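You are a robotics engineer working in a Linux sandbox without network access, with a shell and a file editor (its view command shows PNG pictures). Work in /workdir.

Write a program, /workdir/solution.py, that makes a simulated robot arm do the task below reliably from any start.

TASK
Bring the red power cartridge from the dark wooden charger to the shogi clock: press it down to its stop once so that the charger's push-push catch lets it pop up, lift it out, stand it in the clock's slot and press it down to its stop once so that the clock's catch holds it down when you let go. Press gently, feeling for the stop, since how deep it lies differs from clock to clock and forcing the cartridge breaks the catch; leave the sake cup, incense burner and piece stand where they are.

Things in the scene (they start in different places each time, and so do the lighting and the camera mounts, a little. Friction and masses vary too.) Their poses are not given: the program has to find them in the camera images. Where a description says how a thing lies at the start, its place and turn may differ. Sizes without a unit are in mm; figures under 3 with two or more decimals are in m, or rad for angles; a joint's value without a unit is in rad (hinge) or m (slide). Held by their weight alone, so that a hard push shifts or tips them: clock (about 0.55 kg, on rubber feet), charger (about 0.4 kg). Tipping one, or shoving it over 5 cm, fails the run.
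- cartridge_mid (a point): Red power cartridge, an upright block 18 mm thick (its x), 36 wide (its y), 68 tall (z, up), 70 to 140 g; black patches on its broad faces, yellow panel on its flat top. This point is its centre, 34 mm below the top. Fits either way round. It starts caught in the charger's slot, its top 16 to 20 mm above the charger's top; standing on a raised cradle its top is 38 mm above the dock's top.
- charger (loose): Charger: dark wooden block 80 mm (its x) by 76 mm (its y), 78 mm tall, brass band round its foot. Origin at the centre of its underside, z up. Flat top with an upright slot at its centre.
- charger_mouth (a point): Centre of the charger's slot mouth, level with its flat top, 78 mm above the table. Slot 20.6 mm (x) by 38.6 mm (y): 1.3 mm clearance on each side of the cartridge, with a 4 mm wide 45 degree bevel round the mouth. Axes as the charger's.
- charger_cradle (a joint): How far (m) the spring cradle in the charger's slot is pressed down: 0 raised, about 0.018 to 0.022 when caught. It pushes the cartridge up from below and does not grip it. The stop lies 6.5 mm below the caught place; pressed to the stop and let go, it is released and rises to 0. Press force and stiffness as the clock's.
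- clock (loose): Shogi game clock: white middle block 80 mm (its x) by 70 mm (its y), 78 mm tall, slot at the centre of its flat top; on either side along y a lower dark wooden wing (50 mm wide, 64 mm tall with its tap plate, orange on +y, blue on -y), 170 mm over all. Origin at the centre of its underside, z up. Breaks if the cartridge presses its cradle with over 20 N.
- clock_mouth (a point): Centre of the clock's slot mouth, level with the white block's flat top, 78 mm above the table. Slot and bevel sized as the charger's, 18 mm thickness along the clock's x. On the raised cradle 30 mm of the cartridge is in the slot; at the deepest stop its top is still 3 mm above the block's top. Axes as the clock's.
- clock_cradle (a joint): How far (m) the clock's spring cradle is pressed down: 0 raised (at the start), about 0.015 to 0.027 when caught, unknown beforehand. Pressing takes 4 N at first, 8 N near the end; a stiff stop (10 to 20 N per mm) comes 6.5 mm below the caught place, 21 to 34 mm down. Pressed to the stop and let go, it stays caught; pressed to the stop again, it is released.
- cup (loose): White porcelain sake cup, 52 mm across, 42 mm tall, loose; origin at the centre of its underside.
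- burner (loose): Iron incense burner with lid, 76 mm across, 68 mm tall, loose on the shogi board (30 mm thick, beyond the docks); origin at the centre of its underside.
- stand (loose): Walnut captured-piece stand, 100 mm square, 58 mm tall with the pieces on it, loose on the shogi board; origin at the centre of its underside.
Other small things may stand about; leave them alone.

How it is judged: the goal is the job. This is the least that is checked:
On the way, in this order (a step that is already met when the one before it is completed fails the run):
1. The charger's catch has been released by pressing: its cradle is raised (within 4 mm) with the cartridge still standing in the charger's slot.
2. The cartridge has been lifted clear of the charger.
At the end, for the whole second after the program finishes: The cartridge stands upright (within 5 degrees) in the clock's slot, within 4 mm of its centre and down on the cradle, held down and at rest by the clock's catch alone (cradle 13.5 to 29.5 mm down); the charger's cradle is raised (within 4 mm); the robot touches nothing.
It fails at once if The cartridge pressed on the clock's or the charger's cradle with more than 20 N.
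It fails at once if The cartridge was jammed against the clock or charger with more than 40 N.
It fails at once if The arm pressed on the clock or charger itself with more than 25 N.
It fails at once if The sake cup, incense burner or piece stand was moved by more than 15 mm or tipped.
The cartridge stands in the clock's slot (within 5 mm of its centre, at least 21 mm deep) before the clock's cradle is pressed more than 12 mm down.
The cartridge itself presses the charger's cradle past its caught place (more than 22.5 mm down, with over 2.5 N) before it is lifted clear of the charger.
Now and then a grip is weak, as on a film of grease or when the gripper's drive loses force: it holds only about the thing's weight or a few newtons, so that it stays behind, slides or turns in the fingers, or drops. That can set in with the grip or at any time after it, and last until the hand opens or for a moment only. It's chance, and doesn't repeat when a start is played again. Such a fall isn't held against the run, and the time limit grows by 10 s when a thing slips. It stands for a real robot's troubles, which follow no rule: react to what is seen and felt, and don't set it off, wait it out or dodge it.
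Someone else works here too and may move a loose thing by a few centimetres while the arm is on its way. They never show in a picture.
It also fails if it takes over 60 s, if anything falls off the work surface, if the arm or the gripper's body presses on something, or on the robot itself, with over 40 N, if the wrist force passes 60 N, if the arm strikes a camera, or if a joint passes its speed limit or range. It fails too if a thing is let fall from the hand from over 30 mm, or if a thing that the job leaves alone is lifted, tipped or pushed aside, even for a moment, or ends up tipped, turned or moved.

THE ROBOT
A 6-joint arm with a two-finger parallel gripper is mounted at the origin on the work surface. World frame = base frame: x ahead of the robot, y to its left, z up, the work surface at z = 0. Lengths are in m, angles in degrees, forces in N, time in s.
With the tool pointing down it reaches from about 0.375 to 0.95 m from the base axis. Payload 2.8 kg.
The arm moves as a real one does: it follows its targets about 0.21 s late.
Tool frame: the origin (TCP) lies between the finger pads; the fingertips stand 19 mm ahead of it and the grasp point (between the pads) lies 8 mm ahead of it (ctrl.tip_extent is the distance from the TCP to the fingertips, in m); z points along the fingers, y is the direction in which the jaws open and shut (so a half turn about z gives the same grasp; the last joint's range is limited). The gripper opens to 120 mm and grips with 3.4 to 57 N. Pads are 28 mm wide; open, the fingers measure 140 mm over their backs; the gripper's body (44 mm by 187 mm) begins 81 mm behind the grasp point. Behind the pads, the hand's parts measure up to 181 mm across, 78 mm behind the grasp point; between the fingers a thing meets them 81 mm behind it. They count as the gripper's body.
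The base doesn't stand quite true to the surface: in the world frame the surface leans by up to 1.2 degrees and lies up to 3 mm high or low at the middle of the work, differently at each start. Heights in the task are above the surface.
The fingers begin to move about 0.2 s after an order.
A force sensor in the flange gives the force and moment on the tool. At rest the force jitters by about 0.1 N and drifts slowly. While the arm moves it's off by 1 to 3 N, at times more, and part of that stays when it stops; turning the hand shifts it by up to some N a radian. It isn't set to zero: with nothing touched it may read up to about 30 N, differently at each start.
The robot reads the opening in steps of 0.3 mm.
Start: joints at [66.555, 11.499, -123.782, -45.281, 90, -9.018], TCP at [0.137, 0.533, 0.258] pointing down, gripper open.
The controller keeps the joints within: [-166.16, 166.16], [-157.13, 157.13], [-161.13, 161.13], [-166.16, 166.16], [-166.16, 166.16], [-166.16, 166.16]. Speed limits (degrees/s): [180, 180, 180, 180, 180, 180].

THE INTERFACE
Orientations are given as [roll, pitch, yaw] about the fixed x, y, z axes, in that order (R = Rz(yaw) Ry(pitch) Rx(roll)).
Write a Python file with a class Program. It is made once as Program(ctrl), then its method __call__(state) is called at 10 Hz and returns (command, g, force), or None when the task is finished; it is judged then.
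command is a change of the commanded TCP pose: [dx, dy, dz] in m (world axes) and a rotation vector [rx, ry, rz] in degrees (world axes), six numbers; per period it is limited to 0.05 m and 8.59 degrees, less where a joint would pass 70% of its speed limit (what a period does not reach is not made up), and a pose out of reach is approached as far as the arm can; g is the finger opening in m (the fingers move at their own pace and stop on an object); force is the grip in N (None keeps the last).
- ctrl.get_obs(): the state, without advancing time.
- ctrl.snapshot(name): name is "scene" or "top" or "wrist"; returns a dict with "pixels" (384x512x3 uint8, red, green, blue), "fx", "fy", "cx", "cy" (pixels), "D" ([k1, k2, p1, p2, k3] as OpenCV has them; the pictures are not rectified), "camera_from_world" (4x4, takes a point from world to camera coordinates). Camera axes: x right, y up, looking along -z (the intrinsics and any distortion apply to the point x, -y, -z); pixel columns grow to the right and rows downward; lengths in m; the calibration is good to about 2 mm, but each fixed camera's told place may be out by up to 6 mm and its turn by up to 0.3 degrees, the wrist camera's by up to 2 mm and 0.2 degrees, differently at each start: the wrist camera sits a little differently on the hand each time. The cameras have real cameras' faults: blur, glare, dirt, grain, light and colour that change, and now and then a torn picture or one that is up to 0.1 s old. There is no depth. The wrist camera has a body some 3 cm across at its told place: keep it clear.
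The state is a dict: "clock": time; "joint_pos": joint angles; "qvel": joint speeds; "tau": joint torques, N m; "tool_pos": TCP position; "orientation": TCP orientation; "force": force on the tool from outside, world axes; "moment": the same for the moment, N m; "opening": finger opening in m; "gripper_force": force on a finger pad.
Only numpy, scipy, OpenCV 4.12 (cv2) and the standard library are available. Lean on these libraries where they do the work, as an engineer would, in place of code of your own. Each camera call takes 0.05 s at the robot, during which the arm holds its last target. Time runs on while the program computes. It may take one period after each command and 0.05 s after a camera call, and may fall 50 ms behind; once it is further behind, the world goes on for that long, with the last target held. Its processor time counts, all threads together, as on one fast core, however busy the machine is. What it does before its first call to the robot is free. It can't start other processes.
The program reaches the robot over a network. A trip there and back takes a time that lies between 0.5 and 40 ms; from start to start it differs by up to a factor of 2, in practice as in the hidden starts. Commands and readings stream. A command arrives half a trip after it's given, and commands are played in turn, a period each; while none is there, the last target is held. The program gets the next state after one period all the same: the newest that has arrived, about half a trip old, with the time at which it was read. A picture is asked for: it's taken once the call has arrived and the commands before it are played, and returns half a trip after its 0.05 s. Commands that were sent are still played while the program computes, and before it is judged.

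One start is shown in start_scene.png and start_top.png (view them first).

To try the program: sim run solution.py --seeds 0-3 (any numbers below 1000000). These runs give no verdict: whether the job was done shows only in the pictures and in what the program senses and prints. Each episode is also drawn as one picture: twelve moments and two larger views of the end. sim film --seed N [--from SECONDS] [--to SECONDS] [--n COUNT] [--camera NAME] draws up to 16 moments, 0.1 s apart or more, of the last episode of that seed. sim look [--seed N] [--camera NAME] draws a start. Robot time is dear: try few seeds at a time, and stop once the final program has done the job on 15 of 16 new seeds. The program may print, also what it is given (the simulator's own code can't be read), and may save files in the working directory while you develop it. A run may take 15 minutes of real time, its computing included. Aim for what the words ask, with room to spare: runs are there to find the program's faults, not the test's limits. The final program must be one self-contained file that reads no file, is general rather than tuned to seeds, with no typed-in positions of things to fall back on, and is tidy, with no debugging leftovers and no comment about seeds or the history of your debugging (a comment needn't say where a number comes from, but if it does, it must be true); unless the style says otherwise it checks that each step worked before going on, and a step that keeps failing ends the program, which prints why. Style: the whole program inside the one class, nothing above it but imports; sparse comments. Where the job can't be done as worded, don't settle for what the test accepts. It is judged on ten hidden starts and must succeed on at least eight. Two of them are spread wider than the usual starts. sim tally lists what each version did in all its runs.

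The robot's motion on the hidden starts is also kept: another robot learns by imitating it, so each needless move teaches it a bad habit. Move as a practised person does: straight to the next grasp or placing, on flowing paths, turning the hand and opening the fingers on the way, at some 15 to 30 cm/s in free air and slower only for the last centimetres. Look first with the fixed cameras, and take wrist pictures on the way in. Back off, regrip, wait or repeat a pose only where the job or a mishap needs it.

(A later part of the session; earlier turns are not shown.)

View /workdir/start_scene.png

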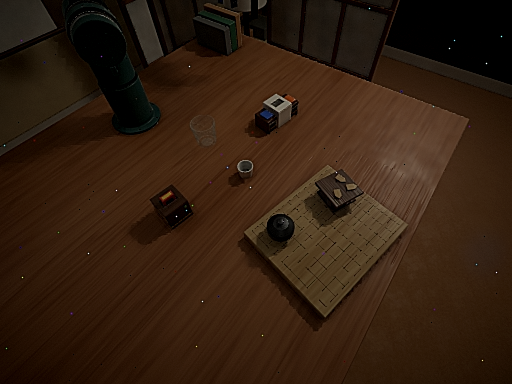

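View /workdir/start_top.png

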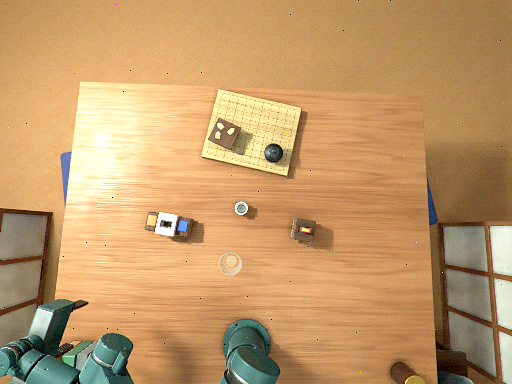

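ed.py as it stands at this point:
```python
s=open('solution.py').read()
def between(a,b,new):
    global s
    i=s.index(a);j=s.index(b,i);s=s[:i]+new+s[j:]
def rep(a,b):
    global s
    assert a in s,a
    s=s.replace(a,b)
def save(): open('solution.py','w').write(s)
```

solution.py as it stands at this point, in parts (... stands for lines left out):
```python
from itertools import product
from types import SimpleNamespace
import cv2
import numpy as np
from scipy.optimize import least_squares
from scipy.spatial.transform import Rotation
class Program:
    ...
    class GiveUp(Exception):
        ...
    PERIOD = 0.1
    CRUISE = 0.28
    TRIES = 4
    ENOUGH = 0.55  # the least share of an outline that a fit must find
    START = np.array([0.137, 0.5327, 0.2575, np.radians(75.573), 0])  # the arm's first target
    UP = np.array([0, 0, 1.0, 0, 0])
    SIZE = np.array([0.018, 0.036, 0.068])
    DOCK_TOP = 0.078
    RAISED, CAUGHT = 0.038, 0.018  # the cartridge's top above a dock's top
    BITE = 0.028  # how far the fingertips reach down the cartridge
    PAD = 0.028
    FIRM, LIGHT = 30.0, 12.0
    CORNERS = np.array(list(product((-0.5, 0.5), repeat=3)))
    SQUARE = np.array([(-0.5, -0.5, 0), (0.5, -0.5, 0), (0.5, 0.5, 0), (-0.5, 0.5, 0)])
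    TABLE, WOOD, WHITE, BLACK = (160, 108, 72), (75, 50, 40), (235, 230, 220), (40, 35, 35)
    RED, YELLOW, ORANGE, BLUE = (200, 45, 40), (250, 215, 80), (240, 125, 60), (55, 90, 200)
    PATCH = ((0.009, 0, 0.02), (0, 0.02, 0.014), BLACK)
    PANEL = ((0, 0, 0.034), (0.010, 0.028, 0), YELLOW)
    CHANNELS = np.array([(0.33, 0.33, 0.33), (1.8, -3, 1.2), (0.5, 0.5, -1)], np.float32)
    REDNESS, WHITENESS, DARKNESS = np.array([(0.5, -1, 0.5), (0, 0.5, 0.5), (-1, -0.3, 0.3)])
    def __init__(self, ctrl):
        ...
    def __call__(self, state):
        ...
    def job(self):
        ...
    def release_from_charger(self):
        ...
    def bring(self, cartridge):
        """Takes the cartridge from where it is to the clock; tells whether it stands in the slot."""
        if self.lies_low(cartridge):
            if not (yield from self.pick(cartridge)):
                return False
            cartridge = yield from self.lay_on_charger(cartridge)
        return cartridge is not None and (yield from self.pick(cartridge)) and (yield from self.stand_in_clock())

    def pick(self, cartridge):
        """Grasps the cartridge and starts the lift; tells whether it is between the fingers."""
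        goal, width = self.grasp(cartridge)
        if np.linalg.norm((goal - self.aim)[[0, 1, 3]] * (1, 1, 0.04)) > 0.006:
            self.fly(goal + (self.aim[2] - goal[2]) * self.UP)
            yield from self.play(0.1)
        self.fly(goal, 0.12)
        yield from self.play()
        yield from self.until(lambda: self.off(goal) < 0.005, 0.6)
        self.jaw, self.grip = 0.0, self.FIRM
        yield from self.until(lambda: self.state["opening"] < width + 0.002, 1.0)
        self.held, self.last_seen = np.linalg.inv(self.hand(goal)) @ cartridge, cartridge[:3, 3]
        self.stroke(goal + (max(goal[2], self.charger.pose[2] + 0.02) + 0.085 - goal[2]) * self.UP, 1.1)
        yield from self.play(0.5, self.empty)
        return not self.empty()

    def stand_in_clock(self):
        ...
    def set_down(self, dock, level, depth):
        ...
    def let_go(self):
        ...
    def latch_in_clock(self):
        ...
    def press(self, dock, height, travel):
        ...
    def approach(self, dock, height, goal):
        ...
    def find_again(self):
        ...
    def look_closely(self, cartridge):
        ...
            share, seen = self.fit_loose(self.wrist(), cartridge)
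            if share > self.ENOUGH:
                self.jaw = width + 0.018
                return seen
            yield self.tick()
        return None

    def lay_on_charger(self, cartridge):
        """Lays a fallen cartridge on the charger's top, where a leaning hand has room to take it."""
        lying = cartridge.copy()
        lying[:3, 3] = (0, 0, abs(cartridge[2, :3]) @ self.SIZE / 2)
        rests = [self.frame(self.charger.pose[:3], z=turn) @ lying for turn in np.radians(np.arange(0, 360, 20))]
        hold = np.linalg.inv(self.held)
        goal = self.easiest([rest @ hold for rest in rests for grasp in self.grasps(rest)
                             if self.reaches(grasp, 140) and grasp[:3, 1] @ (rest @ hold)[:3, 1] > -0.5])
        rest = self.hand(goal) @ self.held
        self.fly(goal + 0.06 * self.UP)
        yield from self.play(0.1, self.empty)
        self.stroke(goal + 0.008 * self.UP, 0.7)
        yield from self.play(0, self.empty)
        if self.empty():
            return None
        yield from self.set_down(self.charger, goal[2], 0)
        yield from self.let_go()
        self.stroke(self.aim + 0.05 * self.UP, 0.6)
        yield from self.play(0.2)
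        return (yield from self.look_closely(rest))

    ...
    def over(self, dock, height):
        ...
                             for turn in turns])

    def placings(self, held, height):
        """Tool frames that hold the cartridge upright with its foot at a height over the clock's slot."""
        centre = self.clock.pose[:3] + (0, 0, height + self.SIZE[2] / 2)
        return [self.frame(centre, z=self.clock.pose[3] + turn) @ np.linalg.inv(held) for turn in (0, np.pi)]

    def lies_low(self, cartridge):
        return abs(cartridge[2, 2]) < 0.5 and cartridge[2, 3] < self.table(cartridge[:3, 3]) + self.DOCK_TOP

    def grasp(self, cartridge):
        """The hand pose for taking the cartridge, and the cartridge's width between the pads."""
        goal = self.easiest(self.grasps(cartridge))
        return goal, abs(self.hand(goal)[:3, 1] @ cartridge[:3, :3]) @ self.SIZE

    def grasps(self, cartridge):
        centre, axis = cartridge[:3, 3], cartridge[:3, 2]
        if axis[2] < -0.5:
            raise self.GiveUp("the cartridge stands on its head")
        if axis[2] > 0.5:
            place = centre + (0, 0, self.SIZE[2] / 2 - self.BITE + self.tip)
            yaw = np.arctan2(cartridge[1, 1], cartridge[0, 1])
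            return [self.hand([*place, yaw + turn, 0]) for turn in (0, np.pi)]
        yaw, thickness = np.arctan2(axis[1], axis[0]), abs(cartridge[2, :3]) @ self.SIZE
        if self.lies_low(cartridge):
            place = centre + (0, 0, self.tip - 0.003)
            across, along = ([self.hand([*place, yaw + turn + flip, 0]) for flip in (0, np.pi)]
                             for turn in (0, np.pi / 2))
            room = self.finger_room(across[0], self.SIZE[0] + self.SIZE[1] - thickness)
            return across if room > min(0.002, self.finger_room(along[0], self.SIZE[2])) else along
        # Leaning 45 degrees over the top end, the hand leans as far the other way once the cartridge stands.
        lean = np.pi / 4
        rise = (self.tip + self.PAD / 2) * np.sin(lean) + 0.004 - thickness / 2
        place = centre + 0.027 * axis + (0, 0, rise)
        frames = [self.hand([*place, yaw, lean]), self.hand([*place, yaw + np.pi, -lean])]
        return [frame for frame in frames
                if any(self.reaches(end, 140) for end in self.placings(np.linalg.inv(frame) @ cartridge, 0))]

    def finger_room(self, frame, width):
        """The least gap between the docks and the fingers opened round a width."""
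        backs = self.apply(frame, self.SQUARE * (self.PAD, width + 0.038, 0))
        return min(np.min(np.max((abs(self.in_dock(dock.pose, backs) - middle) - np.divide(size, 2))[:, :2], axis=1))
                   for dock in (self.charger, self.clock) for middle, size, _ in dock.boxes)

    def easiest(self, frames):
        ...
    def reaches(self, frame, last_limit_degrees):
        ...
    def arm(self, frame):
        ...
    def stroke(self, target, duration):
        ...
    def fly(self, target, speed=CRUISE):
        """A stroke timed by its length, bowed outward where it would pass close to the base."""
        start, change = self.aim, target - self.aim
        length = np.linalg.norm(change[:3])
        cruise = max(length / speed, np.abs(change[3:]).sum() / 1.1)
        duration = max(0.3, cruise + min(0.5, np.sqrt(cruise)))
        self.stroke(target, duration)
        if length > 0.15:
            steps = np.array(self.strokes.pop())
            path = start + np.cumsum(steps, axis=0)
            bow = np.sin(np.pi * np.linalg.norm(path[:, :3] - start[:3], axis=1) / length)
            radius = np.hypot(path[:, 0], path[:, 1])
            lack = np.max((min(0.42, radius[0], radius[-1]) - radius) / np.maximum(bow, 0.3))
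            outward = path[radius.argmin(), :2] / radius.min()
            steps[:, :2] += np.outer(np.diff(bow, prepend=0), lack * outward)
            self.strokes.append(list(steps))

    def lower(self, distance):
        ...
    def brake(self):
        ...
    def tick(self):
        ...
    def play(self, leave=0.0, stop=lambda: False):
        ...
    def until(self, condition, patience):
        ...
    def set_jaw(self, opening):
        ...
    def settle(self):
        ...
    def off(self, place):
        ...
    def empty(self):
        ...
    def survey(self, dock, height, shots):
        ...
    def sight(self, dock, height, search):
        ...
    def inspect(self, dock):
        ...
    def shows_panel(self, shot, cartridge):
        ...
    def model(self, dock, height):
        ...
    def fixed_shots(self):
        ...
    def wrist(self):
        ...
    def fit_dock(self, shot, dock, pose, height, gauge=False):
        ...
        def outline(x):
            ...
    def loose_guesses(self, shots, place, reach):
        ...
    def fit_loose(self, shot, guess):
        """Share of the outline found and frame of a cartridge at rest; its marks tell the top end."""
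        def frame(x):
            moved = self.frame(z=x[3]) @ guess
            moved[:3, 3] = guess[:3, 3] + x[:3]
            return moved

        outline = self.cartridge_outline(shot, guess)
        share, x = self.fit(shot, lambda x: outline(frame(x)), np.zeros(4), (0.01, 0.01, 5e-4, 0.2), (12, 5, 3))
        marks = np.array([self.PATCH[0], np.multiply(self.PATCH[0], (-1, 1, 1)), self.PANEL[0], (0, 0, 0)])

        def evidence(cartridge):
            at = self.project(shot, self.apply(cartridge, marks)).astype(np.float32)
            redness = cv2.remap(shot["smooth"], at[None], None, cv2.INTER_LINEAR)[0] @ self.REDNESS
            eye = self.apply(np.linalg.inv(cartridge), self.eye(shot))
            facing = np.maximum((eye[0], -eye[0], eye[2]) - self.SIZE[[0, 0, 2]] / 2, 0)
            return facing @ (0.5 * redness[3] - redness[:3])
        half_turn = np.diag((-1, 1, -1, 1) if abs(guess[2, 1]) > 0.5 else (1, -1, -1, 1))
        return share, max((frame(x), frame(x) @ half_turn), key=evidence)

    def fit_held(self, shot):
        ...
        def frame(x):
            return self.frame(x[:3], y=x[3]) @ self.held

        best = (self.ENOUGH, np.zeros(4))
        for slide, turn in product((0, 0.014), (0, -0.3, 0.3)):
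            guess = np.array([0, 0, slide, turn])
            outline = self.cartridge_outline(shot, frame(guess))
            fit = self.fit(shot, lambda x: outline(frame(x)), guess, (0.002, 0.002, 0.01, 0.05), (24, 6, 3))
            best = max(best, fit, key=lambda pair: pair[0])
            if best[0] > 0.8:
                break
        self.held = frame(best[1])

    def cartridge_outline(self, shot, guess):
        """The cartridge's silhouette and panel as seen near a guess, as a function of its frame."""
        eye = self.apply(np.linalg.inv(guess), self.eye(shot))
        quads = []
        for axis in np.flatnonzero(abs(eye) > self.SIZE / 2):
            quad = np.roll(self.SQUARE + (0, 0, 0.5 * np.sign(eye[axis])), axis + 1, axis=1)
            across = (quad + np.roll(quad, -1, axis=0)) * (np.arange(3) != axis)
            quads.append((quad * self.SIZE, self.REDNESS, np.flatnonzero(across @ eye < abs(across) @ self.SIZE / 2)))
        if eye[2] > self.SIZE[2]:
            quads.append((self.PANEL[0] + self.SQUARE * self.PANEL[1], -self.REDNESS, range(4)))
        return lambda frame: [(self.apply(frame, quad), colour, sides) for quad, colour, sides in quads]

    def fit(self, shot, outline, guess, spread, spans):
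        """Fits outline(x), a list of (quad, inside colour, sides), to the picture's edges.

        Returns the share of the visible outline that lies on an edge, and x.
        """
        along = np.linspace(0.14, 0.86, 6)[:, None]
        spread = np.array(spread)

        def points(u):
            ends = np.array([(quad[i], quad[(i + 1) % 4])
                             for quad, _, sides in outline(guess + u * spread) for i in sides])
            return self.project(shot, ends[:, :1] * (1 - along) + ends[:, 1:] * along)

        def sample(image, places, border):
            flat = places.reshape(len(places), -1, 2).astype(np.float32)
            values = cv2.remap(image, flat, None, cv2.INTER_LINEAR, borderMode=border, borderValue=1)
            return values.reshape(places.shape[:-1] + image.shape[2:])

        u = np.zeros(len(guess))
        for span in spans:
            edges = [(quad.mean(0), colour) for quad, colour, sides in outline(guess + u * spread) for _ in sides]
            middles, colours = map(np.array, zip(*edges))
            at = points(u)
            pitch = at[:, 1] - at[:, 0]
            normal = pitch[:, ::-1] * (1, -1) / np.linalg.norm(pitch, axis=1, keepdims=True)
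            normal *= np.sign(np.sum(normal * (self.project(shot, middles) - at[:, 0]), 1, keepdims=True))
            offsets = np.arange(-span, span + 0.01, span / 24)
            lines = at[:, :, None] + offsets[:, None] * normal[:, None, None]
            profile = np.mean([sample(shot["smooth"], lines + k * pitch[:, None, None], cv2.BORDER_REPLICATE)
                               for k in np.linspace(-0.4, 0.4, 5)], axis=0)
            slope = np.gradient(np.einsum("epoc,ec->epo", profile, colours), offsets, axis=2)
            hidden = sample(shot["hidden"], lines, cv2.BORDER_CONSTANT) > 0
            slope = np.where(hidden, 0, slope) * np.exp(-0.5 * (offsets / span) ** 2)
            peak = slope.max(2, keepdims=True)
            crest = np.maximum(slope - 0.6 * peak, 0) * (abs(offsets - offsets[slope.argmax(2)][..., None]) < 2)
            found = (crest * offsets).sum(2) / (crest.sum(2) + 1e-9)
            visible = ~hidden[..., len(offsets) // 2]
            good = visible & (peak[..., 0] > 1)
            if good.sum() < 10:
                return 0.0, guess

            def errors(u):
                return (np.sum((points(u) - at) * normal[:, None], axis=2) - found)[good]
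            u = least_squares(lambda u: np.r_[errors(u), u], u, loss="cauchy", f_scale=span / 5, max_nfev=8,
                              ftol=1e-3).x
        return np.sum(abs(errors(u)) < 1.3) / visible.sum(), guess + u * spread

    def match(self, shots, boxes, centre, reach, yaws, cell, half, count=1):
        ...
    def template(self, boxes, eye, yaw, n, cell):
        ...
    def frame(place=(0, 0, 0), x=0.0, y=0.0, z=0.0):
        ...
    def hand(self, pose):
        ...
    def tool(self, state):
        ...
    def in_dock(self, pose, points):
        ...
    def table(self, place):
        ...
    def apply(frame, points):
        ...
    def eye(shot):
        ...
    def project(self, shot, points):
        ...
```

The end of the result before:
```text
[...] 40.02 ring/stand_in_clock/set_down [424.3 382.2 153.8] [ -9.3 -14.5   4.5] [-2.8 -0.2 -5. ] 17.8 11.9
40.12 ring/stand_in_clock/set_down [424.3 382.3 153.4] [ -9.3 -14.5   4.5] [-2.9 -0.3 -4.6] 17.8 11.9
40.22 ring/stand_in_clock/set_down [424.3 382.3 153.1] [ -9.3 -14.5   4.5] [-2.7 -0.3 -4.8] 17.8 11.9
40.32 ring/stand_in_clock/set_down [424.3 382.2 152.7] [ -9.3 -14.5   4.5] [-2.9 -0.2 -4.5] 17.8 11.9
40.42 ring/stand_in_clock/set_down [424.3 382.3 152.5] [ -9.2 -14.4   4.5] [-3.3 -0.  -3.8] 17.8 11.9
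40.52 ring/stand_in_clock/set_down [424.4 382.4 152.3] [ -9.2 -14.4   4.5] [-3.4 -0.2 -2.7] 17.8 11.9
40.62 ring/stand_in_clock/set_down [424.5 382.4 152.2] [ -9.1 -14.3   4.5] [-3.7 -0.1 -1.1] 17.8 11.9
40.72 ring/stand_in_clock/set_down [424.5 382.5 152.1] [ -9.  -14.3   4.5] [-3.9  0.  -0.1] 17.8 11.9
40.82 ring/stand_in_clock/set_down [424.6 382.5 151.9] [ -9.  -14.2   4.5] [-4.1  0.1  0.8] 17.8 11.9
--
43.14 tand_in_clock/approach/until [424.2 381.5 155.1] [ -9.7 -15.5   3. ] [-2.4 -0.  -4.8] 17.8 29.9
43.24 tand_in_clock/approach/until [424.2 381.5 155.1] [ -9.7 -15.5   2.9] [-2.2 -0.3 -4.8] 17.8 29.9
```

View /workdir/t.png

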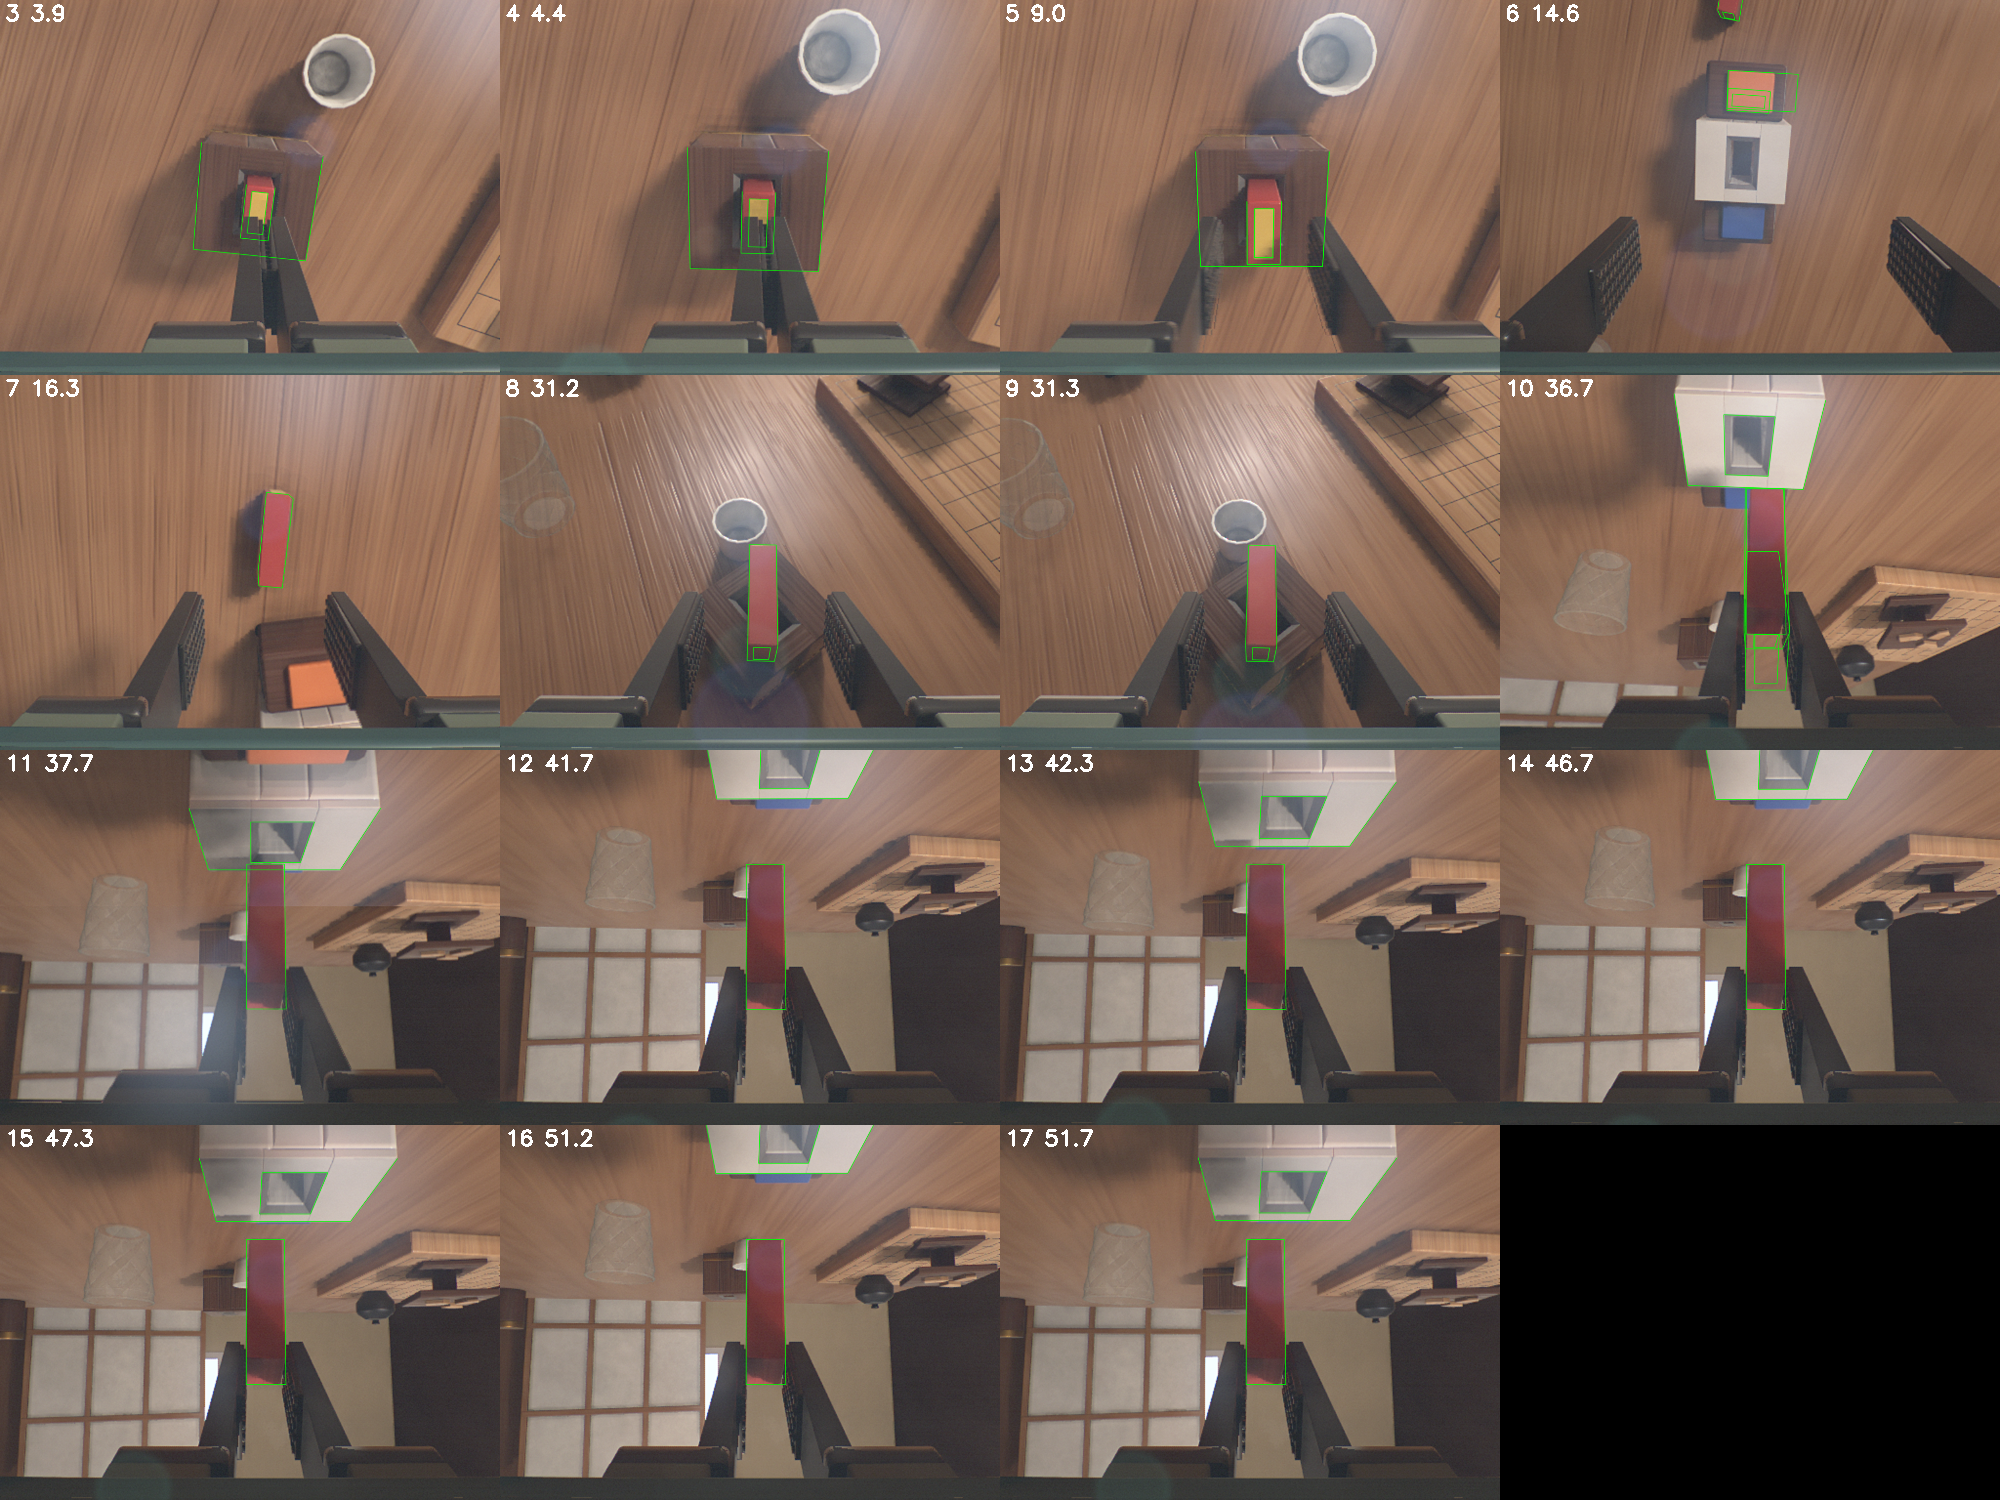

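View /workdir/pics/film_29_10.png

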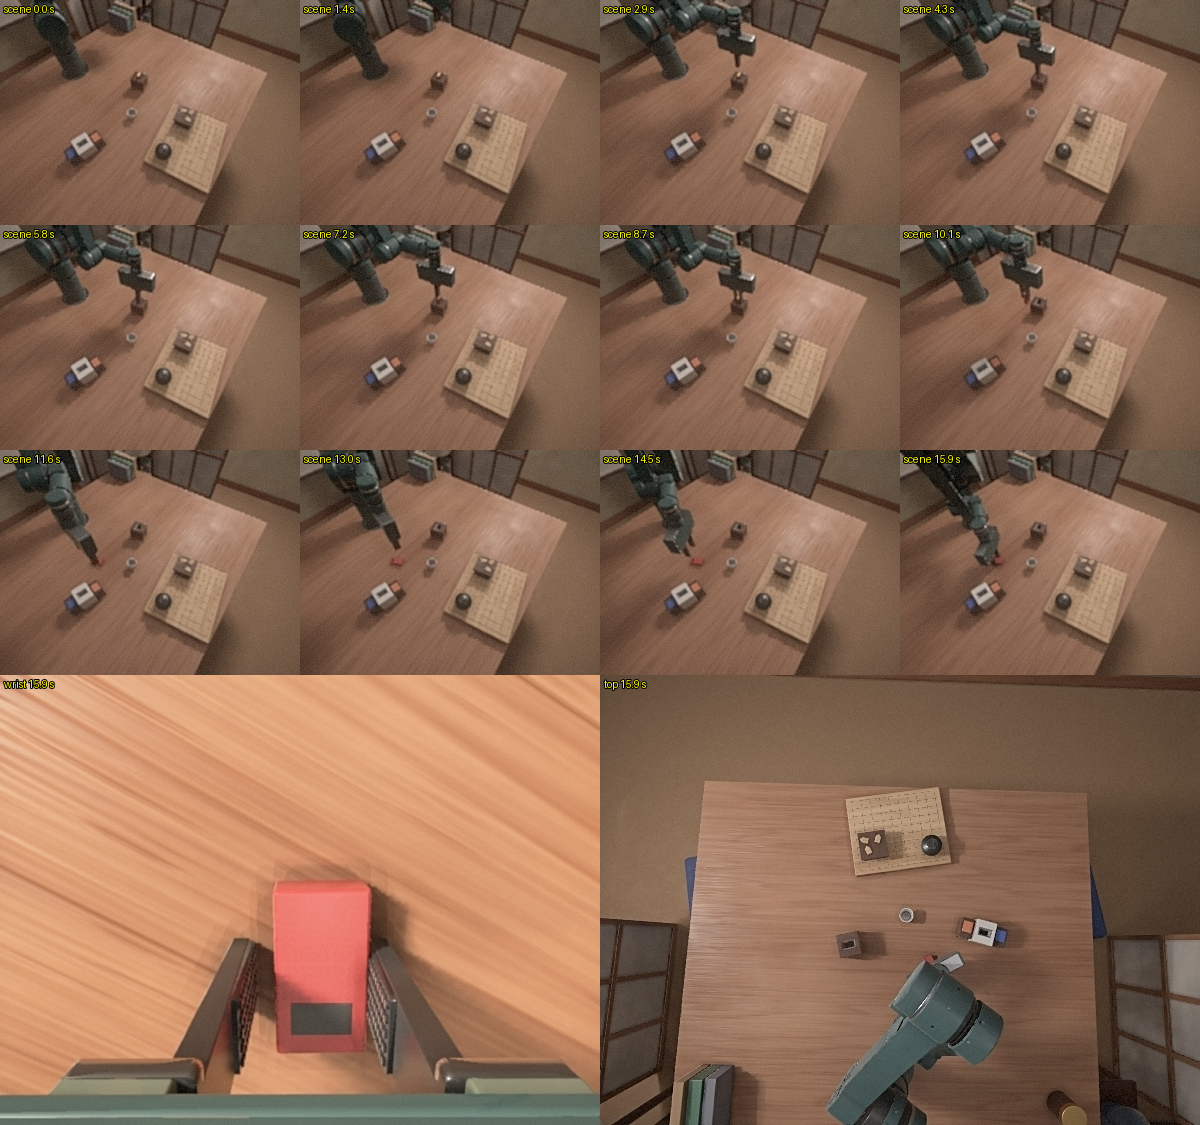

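```bash
cd /workdir; python3 - <<'E'
import pickle,numpy as np
np.set_printoptions(precision=1,suppress=True,linewidth=200)
L=pickle.load(open('data/run_215805675.pkl','rb'))[0]
for i,(st,p,g,ph) in enumerate(L):
    if 12.5<st['clock']<20 and i%2==0: print('%.1f'%st['clock'],ph[-22:],(p-L[i-1][1])*1000,(st['tool_pos']-L[i-3][1][:3])*1000,st['joint_pos'])
E
python3 show.py epw 215784816 | sed 's/m0\.[0-9]* //g'
```

View /workdir/t.png

```text
12.7 in_clock/approach/play [ 5.6 28.4  0.2 -2.3  0. ] [-0.4 -7.1  1.5] [  11.3    9.5 -143.6  -63.2   90.   -93.5]
12.9 in_clock/approach/play [ 7.1 26.9  0.2 -2.2  0. ] [-0.4 -7.8  1.5] [  18.    12.6 -138.8  -61.5   90.   -86.6]
13.1 in_clock/approach/play [ 6.  20.1  0.1 -1.6  0. ] [-0.7 -8.8  1.4] [  23.6   16.3 -132.8  -59.2   90.   -80.8]
13.3 in_clock/approach/play [ 2.9  9.4  0.1 -0.8  0. ] [-1.5 -9.8  1.2] [  27.9   20.1 -126.4  -56.6   90.   -76.3]
13.5 in_clock/approach/play [ 0.   0.  -4.1  0.   0. ] [-1.8 -9.6  1.3] [  30.5   22.9 -121.5  -54.5   90.   -73.5]
13.7 find_again/settle/play [-0.8 -3.1  5.9  0.  -0. ] [-0.9 -5.7 -0.1] [  31.7   24.6 -119.2  -53.9   90.   -72.3]
13.9 find_again/settle/play [-1.2 -4.9 12.8  0.  -0. ] [-1.3 -2.6  1. ] [  31.8   25.1 -119.   -53.9   90.   -72.1]
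14.1 find_again/settle/play [-0.8 -3.1  8.   0.  -0. ] [-0.8  2.8 -0.4] [  31.7   22.9 -119.   -51.9   90.   -72.5]
14.3 find_again/settle [0. 0. 0. 0. 0.] [1.6 3.3 0.3] [  31.    19.4 -119.1  -48.8   90.   -73.1]
14.5 find_again/settle [0. 0. 0. 0. 0.] [ 0.7  1.6 -1.2] [  30.6   17.7 -119.3  -47.2   90.   -73.4]
14.9 ok_closely/settle/play [-26.6 -11.3  -5.2  -8.9  -0. ] [-0.1 -0.1 -0.2] [  30.5   17.4 -119.4  -46.8   90.   -73.5]
15.1 ok_closely/settle/play [-46.4 -16.2 -10.8 -18.6  -0. ] [-6.4 -5.3 -2.9] [  30.5   16.  -122.2  -47.8   90.   -73.1]
15.3 ok_closely/settle/play [-20.5  10.7 -13.7 -23.5  -0. ] [ 0.5 -2.  -1.5] [  31.6   10.9 -132.6  -53.1   90.   -70.5]
15.5 ok_closely/settle/play [ 25.1  46.  -12.7 -21.8  -0. ] [12.6  6.8 -0.3] [  35.1    7.5 -143.4  -60.6   90.   -64.8]
15.7 ok_closely/settle/play [ 31.   42.   -8.3 -14.3  -0. ] [10.6 -0.7  3.1] [  40.1   13.8 -142.2  -65.4   90.   -57.4]
15.9 ok_closely/settle/play [ 7.1  9.4 -1.8 -3.  -0. ] [ -4.6 -20.2   9.5] [  43.3   24.4 -129.6  -64.1   90.   -51.9]
16.1 in/look_closely/settle [0. 0. 0. 0. 0.] [-14.5 -29.9   8.5] [  44.7   32.2 -117.6  -59.9   90.   -49.2]
16.3 bring/pick/play [  0.3  -0.8   0.  -14.4   0. ] [ -9.9 -21.5   5.5] [  45.1   34.4 -114.   -58.4   90.   -48.4]
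16.6 bring/pick/play [  0.7  -1.9   0.  -34.    0. ] [ -9.2 -16.2   4. ] [  45.4   35.  -113.1  -58.1   90.   -47.9]
16.8 bring/pick/play [ 0.   0.  -4.2  0.   0. ] [-10.1 -13.5   3.8] [  45.4   35.  -113.1  -58.1   90.   -45.6]
17.0 bring/pick/play [ 0.   0.  -8.9  0.   0. ] [-10.6 -10.9   3.9] [  45.4   35.2 -113.1  -58.4   90.   -43.6]
17.2 bring/pick/play [  0.    0.  -11.9   0.    0. ] [ -9.6 -13.2   3.1] [  45.2   36.6 -113.4  -60.    90.   -43.1]
17.4 bring/pick/play [  0.    0.  -12.6   0.    0. ] [ -9.2 -14.    3.3] [  45.1   39.1 -113.5  -62.6   90.   -43.1]
17.6 bring/pick/play [  0.    0.  -10.7   0.    0. ] [ -9.9 -15.    3.3] [  45.1   42.3 -113.5  -65.7   90.   -43.1]
17.8 bring/pick/play [ 0.   0.  -6.7  0.   0. ] [-11.8 -16.9   2.3] [  45.1   45.6 -113.4  -68.6   90.   -43.1]
18.0 bring/pick/play [ 0.   0.  -1.4  0.   0. ] [-10.  -15.2   4.4] [  45.1   48.2 -112.7  -70.8   90.   -43.1]
18.2 bring/pick/until [0. 0. 0. 0. 0.] [ -9.6 -14.8   4.9] [  45.1   49.7 -112.4  -72.    90.   -43.1]
18.4 bring/pick/until [0. 0. 0. 0. 0.] [ -9.2 -14.4   4.1] [  45.1   50.1 -112.2  -72.4   90.   -43.1]
18.6 bring/pick/until [0. 0. 0. 0. 0.] [ -9.2 -14.4   3.7] [  45.1   50.2 -112.2  -72.4   90.   -43.1]
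18.8 bring/pick/until [0. 0. 0. 0. 0.] [ -9.2 -14.4   3.5] [  45.1   50.2 -112.2  -72.4   90.   -43.1]
19.0 bring/pick/until [0. 0. 0. 0. 0.] [ -9.1 -14.5   3.5] [  45.    50.2 -112.2  -72.4   90.   -43.1]
19.2 bring/pick/play [0.  0.  9.8 0.  0. ] [ -9.1 -14.2   3.7] [  45.1   50.2 -112.2  -72.4   90.   -43.1]
19.4 bring/pick/play [ 0.   0.  19.8  0.   0. ] [ -9.5 -14.8   1.9] [  45.1   49.9 -112.3  -72.    90.   -43.1]
19.6 bring/pick/play [ 0.   0.  23.5  0.   0. ] [ -7.7 -12.9   4.4] [  45.1   46.2 -112.8  -69.2   90.   -43.1]
19.8 ng/lay_on_charger/play [-0.7 -9.5 19.6 -4.8  0. ] [ -7.2 -12.5   2.6] [  45.1   40.8 -113.3  -64.3   90.   -43.1]
20.0 ng/lay_on_charger/play [ -1.4 -20.3   9.4 -10.3   0. ] [ -7.2 -14.2   1.7] [  44.7   34.6 -113.9  -59.    90.   -43.1]
== data/run_215784816.pkl
3.0 pic3 fit_dock 1.00 [519.0, 200.6, 73.5, 2873.2, 0.1, -0.1, 17.5]
3.5 pic4 fit_dock 1.00 [518.9, 200.5, 73.4, 2872.5, 0.1, -0.2, 17.1]
8.0 pic5 fit_dock 1.00 [518.9, 200.5, 73.4, 2870.6, 0.3, -0.1, 36.6]
8.0 pic5 fit_dock 1.00 [518.9, 200.5, 73.4, 2870.6, 0.3, -0.1, 36.7]
12.4 pic6 fit_loose 0.67 [-3.2, 0.2, -0.1, 104.4]
12.4 pic6 fit_loose 0.28 [1.5, 6.2, -0.0, -39.2]
12.4 pic6 fit_loose 0.40 [1.4, 9.6, -0.0, -154.8]
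14.0 pic7 fit_loose 1.00 [-2.6, -0.8, -4.3, -27.3]
21.6 pic8 fit_loose 1.00 [1.4, 1.6, -1.9, 2.1]
26.0 pic9 fit_held 0.97 [0.7, 1.0, 1.5, -8.0]
26.0 pic9 fit_dock 1.00 [517.4, -314.1, 78.0, 5941.4, 0.0, 0.0, 0.0]
26.6 pic10 fit_held 0.98 [0.3, -0.0, -0.6, -2.1]
26.6 pic10 fit_dock 1.00 [517.1, -313.1, 78.0, 5946.8, 0.0, 0.0, 0.0]
30.0 pic11 fit_dock 0.80 [516.6, -313.3, 77.3, 5943.2, 0.2, 3.1, 35.3]
30.0 pic11 fit_dock 0.97 [516.6, -313.4, 77.2, 5943.5, 0.1, -0.0, 37.4]
36.6 pic12 fit_dock 1.00 [516.6, -313.4, 76.8, 5941.2, 0.4, -0.0, 18.2]
36.6 pic12 fit_dock 1.00 [516.6, -313.4, 76.8, 5941.3, 0.4, -0.0, 18.3]
```

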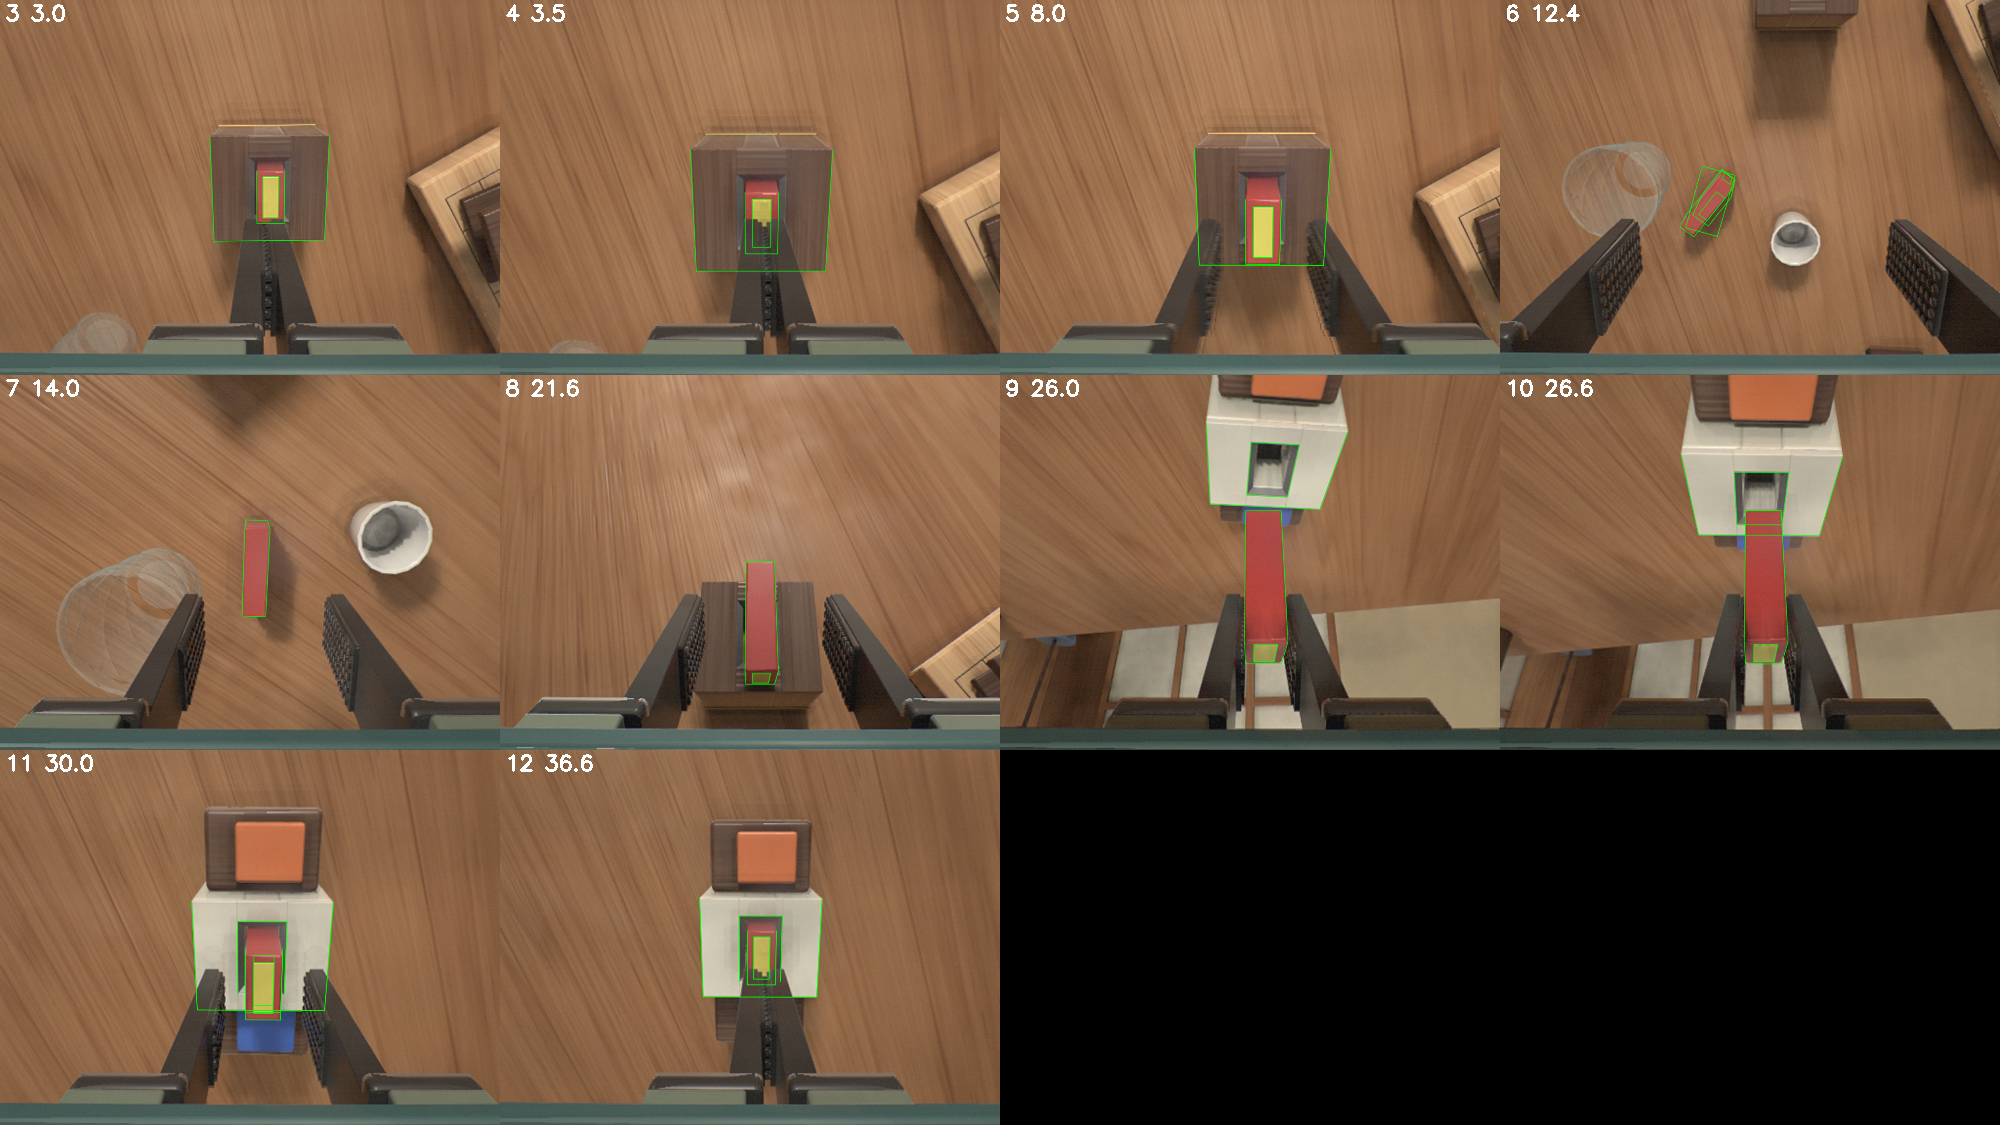

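```bash
cd /workdir; python3 - <<'E'
from ed import *
rep("/ np.maximum(bow, 0.3))","/ np.maximum(bow, 0.3), initial=0)")
between("            u = least_squares(","        return np.sum(abs(errors(u))",'''
            def residuals(u):
                scaled = errors(u) / (span / 5)  # Cauchy loss on the edges, none on the prior
                return np.r_[span / 5 * np.sign(scaled) * np.sqrt(np.log1p(scaled ** 2)), u]
            u = least_squares(residuals, u, max_nfev=10, ftol=1e-3).x
''')
rep("(0.002, 0.002, 0.01, 0.05), (24","(0.004, 0.002, 0.01, 0.1), (24")
rep("def cartridge_outline(self, shot, guess):","def cartridge_outline(self, shot, guess, panel=True):")
rep("        if eye[2] > self.SIZE[2]:","        if panel and eye[2] > self.SIZE[2]:")
rep("self.cartridge_outline(shot, guess)","self.cartridge_outline(shot, guess, panel=guess[2, 2] > 0.5)")
between("        self.fly(goal, 0.12)","        self.jaw, self.grip = 0.0, self.FIRM",'''        if cartridge[2, 2] > 0.5:
            self.fly(goal, 0.14)
            yield from self.play()
            yield from self.until(lambda: self.off(goal) < 0.005, 0.6)
        else:
            goal = yield from self.feel_down(goal)
''')
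rep("    def lay_on_charger(",'''    def feel_down(self, goal):
        """Brings the fingertips close to a surface, easing off if they touch; returns the pose reached."""
        self.fly(goal + 0.008 * self.UP, 0.14)
        yield from self.play()
        zero = self.state["force"][2]
        while self.aim[2] > goal[2] + 1e-4:
            z = self.state["tool_pos"][2]
            if self.state["force"][2] - zero > 4:
                self.lower(self.aim[2] - z - 0.003)
                break
            self.lower(np.clip(self.aim[2] - max(z - 0.004, goal[2]), 1e-4, 0.005))
            yield self.tick()
        return self.aim

    def lay_on_charger(''')
rep("self.lies_low(cartridge):\n            if not","cartridge[2, 2] < 0.5 and not self.leaning_grasps(cartridge):\n            if not")
rep("for grasp in self.grasps(rest)","for grasp in self.leaning_grasps(rest)")
between("    def lies_low(","    def grasp(","")
between("        yaw, thickness = np.arctan2(axis[1]","    def finger_room(",'''        place, yaw = centre + (0, 0, self.tip - 0.001), np.arctan2(axis[1], axis[0])
        across, along = ([self.hand([*place, yaw + turn + flip, 0]) for flip in (0, np.pi)] for turn in (0, np.pi / 2))
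        blocked = self.finger_room(across[0], cartridge) < min(0.002, self.finger_room(along[0], cartridge))
        return self.leaning_grasps(cartridge) or (along if blocked else across)

    def leaning_grasps(self, cartridge):
        """Grasps at 45 degrees over the top end of a cartridge lying on a dock, which can stand it up."""
        centre, axis, lean = cartridge[:3, 3], cartridge[:3, 2], np.pi / 4
        if centre[2] < self.table(centre) + self.DOCK_TOP:
            return []
        rise = (self.tip + self.PAD / 2) * np.sin(lean) + 0.004 - abs(cartridge[2, :3]) @ self.SIZE / 2
        place, yaw = centre + 0.027 * axis + (0, 0, rise), np.arctan2(axis[1], axis[0])
        frames = [self.hand([*place, yaw, lean]), self.hand([*place, yaw + np.pi, -lean])]
        return [frame for frame in frames if self.reaches(frame, 153)
                and any(self.reaches(end, 140) for end in self.placings(np.linalg.inv(frame) @ cartridge, 0))]

    def width(self, frame, cartridge):
        return abs(frame[:3, 1] @ cartridge[:3, :3]) @ self.SIZE

''')
rep("abs(self.hand(goal)[:3, 1] @ cartridge[:3, :3]) @ self.SIZE","self.width(self.hand(goal), cartridge)")
rep("def finger_room(self, frame, width):","def finger_room(self, frame, cartridge):")
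rep("opened round a width","opened round the cartridge")
rep("(self.PAD, width + 0.038, 0)","(self.PAD, self.width(frame, cartridge) + 0.038, 0)")
save()
E
OMP_NUM_THREADS=1 python3 - <<'E' | tail -16
import re
exec(re.sub(r"for g in G:.*\n","",open('toff.py').read()))
E
cat solution.py wrap.txt drop.txt > dev.py; sim run dev.py --seeds 9-10;  sim run dev.py --seeds 12-13; python3 show.py s 4
```

```text
0 0 [-1.174  0.75  28.77 ] -0.015 0.02
-0.01 0 [-1.133  0.747 28.661] -0.015 0.01
-0.02 0 [-1.074  0.744 28.518] -0.014 0.02
0.008 0 [-1.211  0.753 28.862] -0.015 0.01
0 0.15 [-1.197  0.751 28.831] -0.015 0.01
0 -0.15 [-1.163  0.749 28.726] -0.015 0.01
0 0.35 [-1.21   0.755 28.898] -0.016 0.01
-0.01 -0.35 [-1.18   0.75  28.773] -0.015 0.05
0 0 [ 0.017  1.018 28.122] -0.017 0.02
-0.01 0 [ 0.08   1.014 27.978] -0.016 0.01
-0.02 0 [ 0.144  1.011 27.798] -0.016 0.02
0.008 0 [-0.019  1.021 28.232] -0.017 0.01
0 0.15 [ 0.016  1.019 28.165] -0.017 0.01
0 -0.15 [ 0.031  1.018 28.081] -0.016 0.01
0 0.35 [ 0.021  1.019 28.139] -0.017 0.03
-0.01 -0.35 [ 0.019  1.018 28.107] -0.017 0.05
seed 9: ran (31.12 s, 0.5 s of it while the program computed)
  peaks (forces smoothed over 0.04 s; joint_speed as a share of its limit): {'wrist_N': 15.45, 'joint_speed': 0.29}; upsets: ['clock was moved 22 mm at 13.0 s']
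  printed:
    test drop 0.768 12.975
    The cartridge got away; looking for it.
    Done: the clock's catch holds the cartridge.
    run_216633329
seed 10: ran (38.36 s, 0.47 s of it while the program computed)
  peaks (forces smoothed over 0.04 s; joint_speed as a share of its limit): {'wrist_N': 14.77, 'joint_speed': 0.31}
  printed:
    test drop 0.372 10.65
    The cartridge got away; looking for it.
    Done: the clock's catch holds the cartridge.
    run_216638525
seed 9 drawn, picture: /workdir/pics/film_31_9.png
seed 10 drawn, picture: /workdir/pics/film_31_10.png
2 run
seed 12: ran (47.83 s, 0.69 s of it while the program computed)
  peaks (forces smoothed over 0.04 s; joint_speed as a share of its limit): {'wrist_N': 17.96, 'joint_speed': 0.48}
  printed:
    test drop 0.44400000000000006 12.7667
    The cartridge got away; looking for it.
    The clock is not where it was; looking again.
    Done: the clock's catch holds the cartridge.
    run_216695369
seed 13: ran (20.0 s, 0.52 s of it while the program computed)
  peaks (forces smoothed over 0.04 s; joint_speed as a share of its limit): {'wrist_N': 11.52, 'joint_speed': 0.22}; upsets: ['clock was moved 32 mm at 2.2 s']
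  printed:
    test drop 0.29100000000000004 12.275
    The cartridge got away; looking for it.
    Stopped: the next hand pose is out of reach
    run_216659593
seed 12 drawn, picture: /workdir/pics/film_33_12.png
seed 13 drawn, picture: /workdir/pics/film_33_13.png
2 run
== data/run_216633329.pkl
press 3.1s z11.0/-0.3 xy3.7 d7.7 | pick 1.9s z1.8/-2.3 xy2.1 | pick 2.0s z2.3/-2.7 xy3.4 | insert 1.8s z5.5/-0.4 xy4.1 | press 6.1s z13.8/-0.2 xy8.7 d27.2 q6 140 pics 12
== data/run_216638525.pkl
press 2.5s z11.4/-0.2 xy4.6 d7.3 | pick 1.9s z1.9/-2.6 xy1.6 | pick 2.8s z1.1/-3.2 xy1.0 | insert 1.1s z15.8/-0.4 xy3.7 | pick 2.5s z1.4/-2.3 xy0.7 | insert 1.8s z4.2/-0.6 xy1.1 | press 4.4s z12.3/-0.1 xy6.9 d22.2 q6 120 pics 13
== data/run_216659593.pkl
press 2.8s z11.2/-0.2 xy4.1 d7.3 | pick 1.9s z1.6/-1.7 xy1.9 | pick 3.0s z1.0/-2.7 xy1.3 q6 118 pics 8
== data/run_216695369.pkl
press 3.0s z11.6/-0.4 xy4.5 d7.3 | pick 1.9s z1.5/-1.6 xy1.0 | pick 2.9s z13.3/-2.5 xy4.2 | insert 1.1s z6.1/-0.5 xy2.8 | pick 2.6s z0.5/-2.1 xy0.9 | insert 1.9s z5.4/-0.3 xy3.3 | press 4.0s z11.8/-0.2 xy5.9 d22.6 q6 109 pics 27
```

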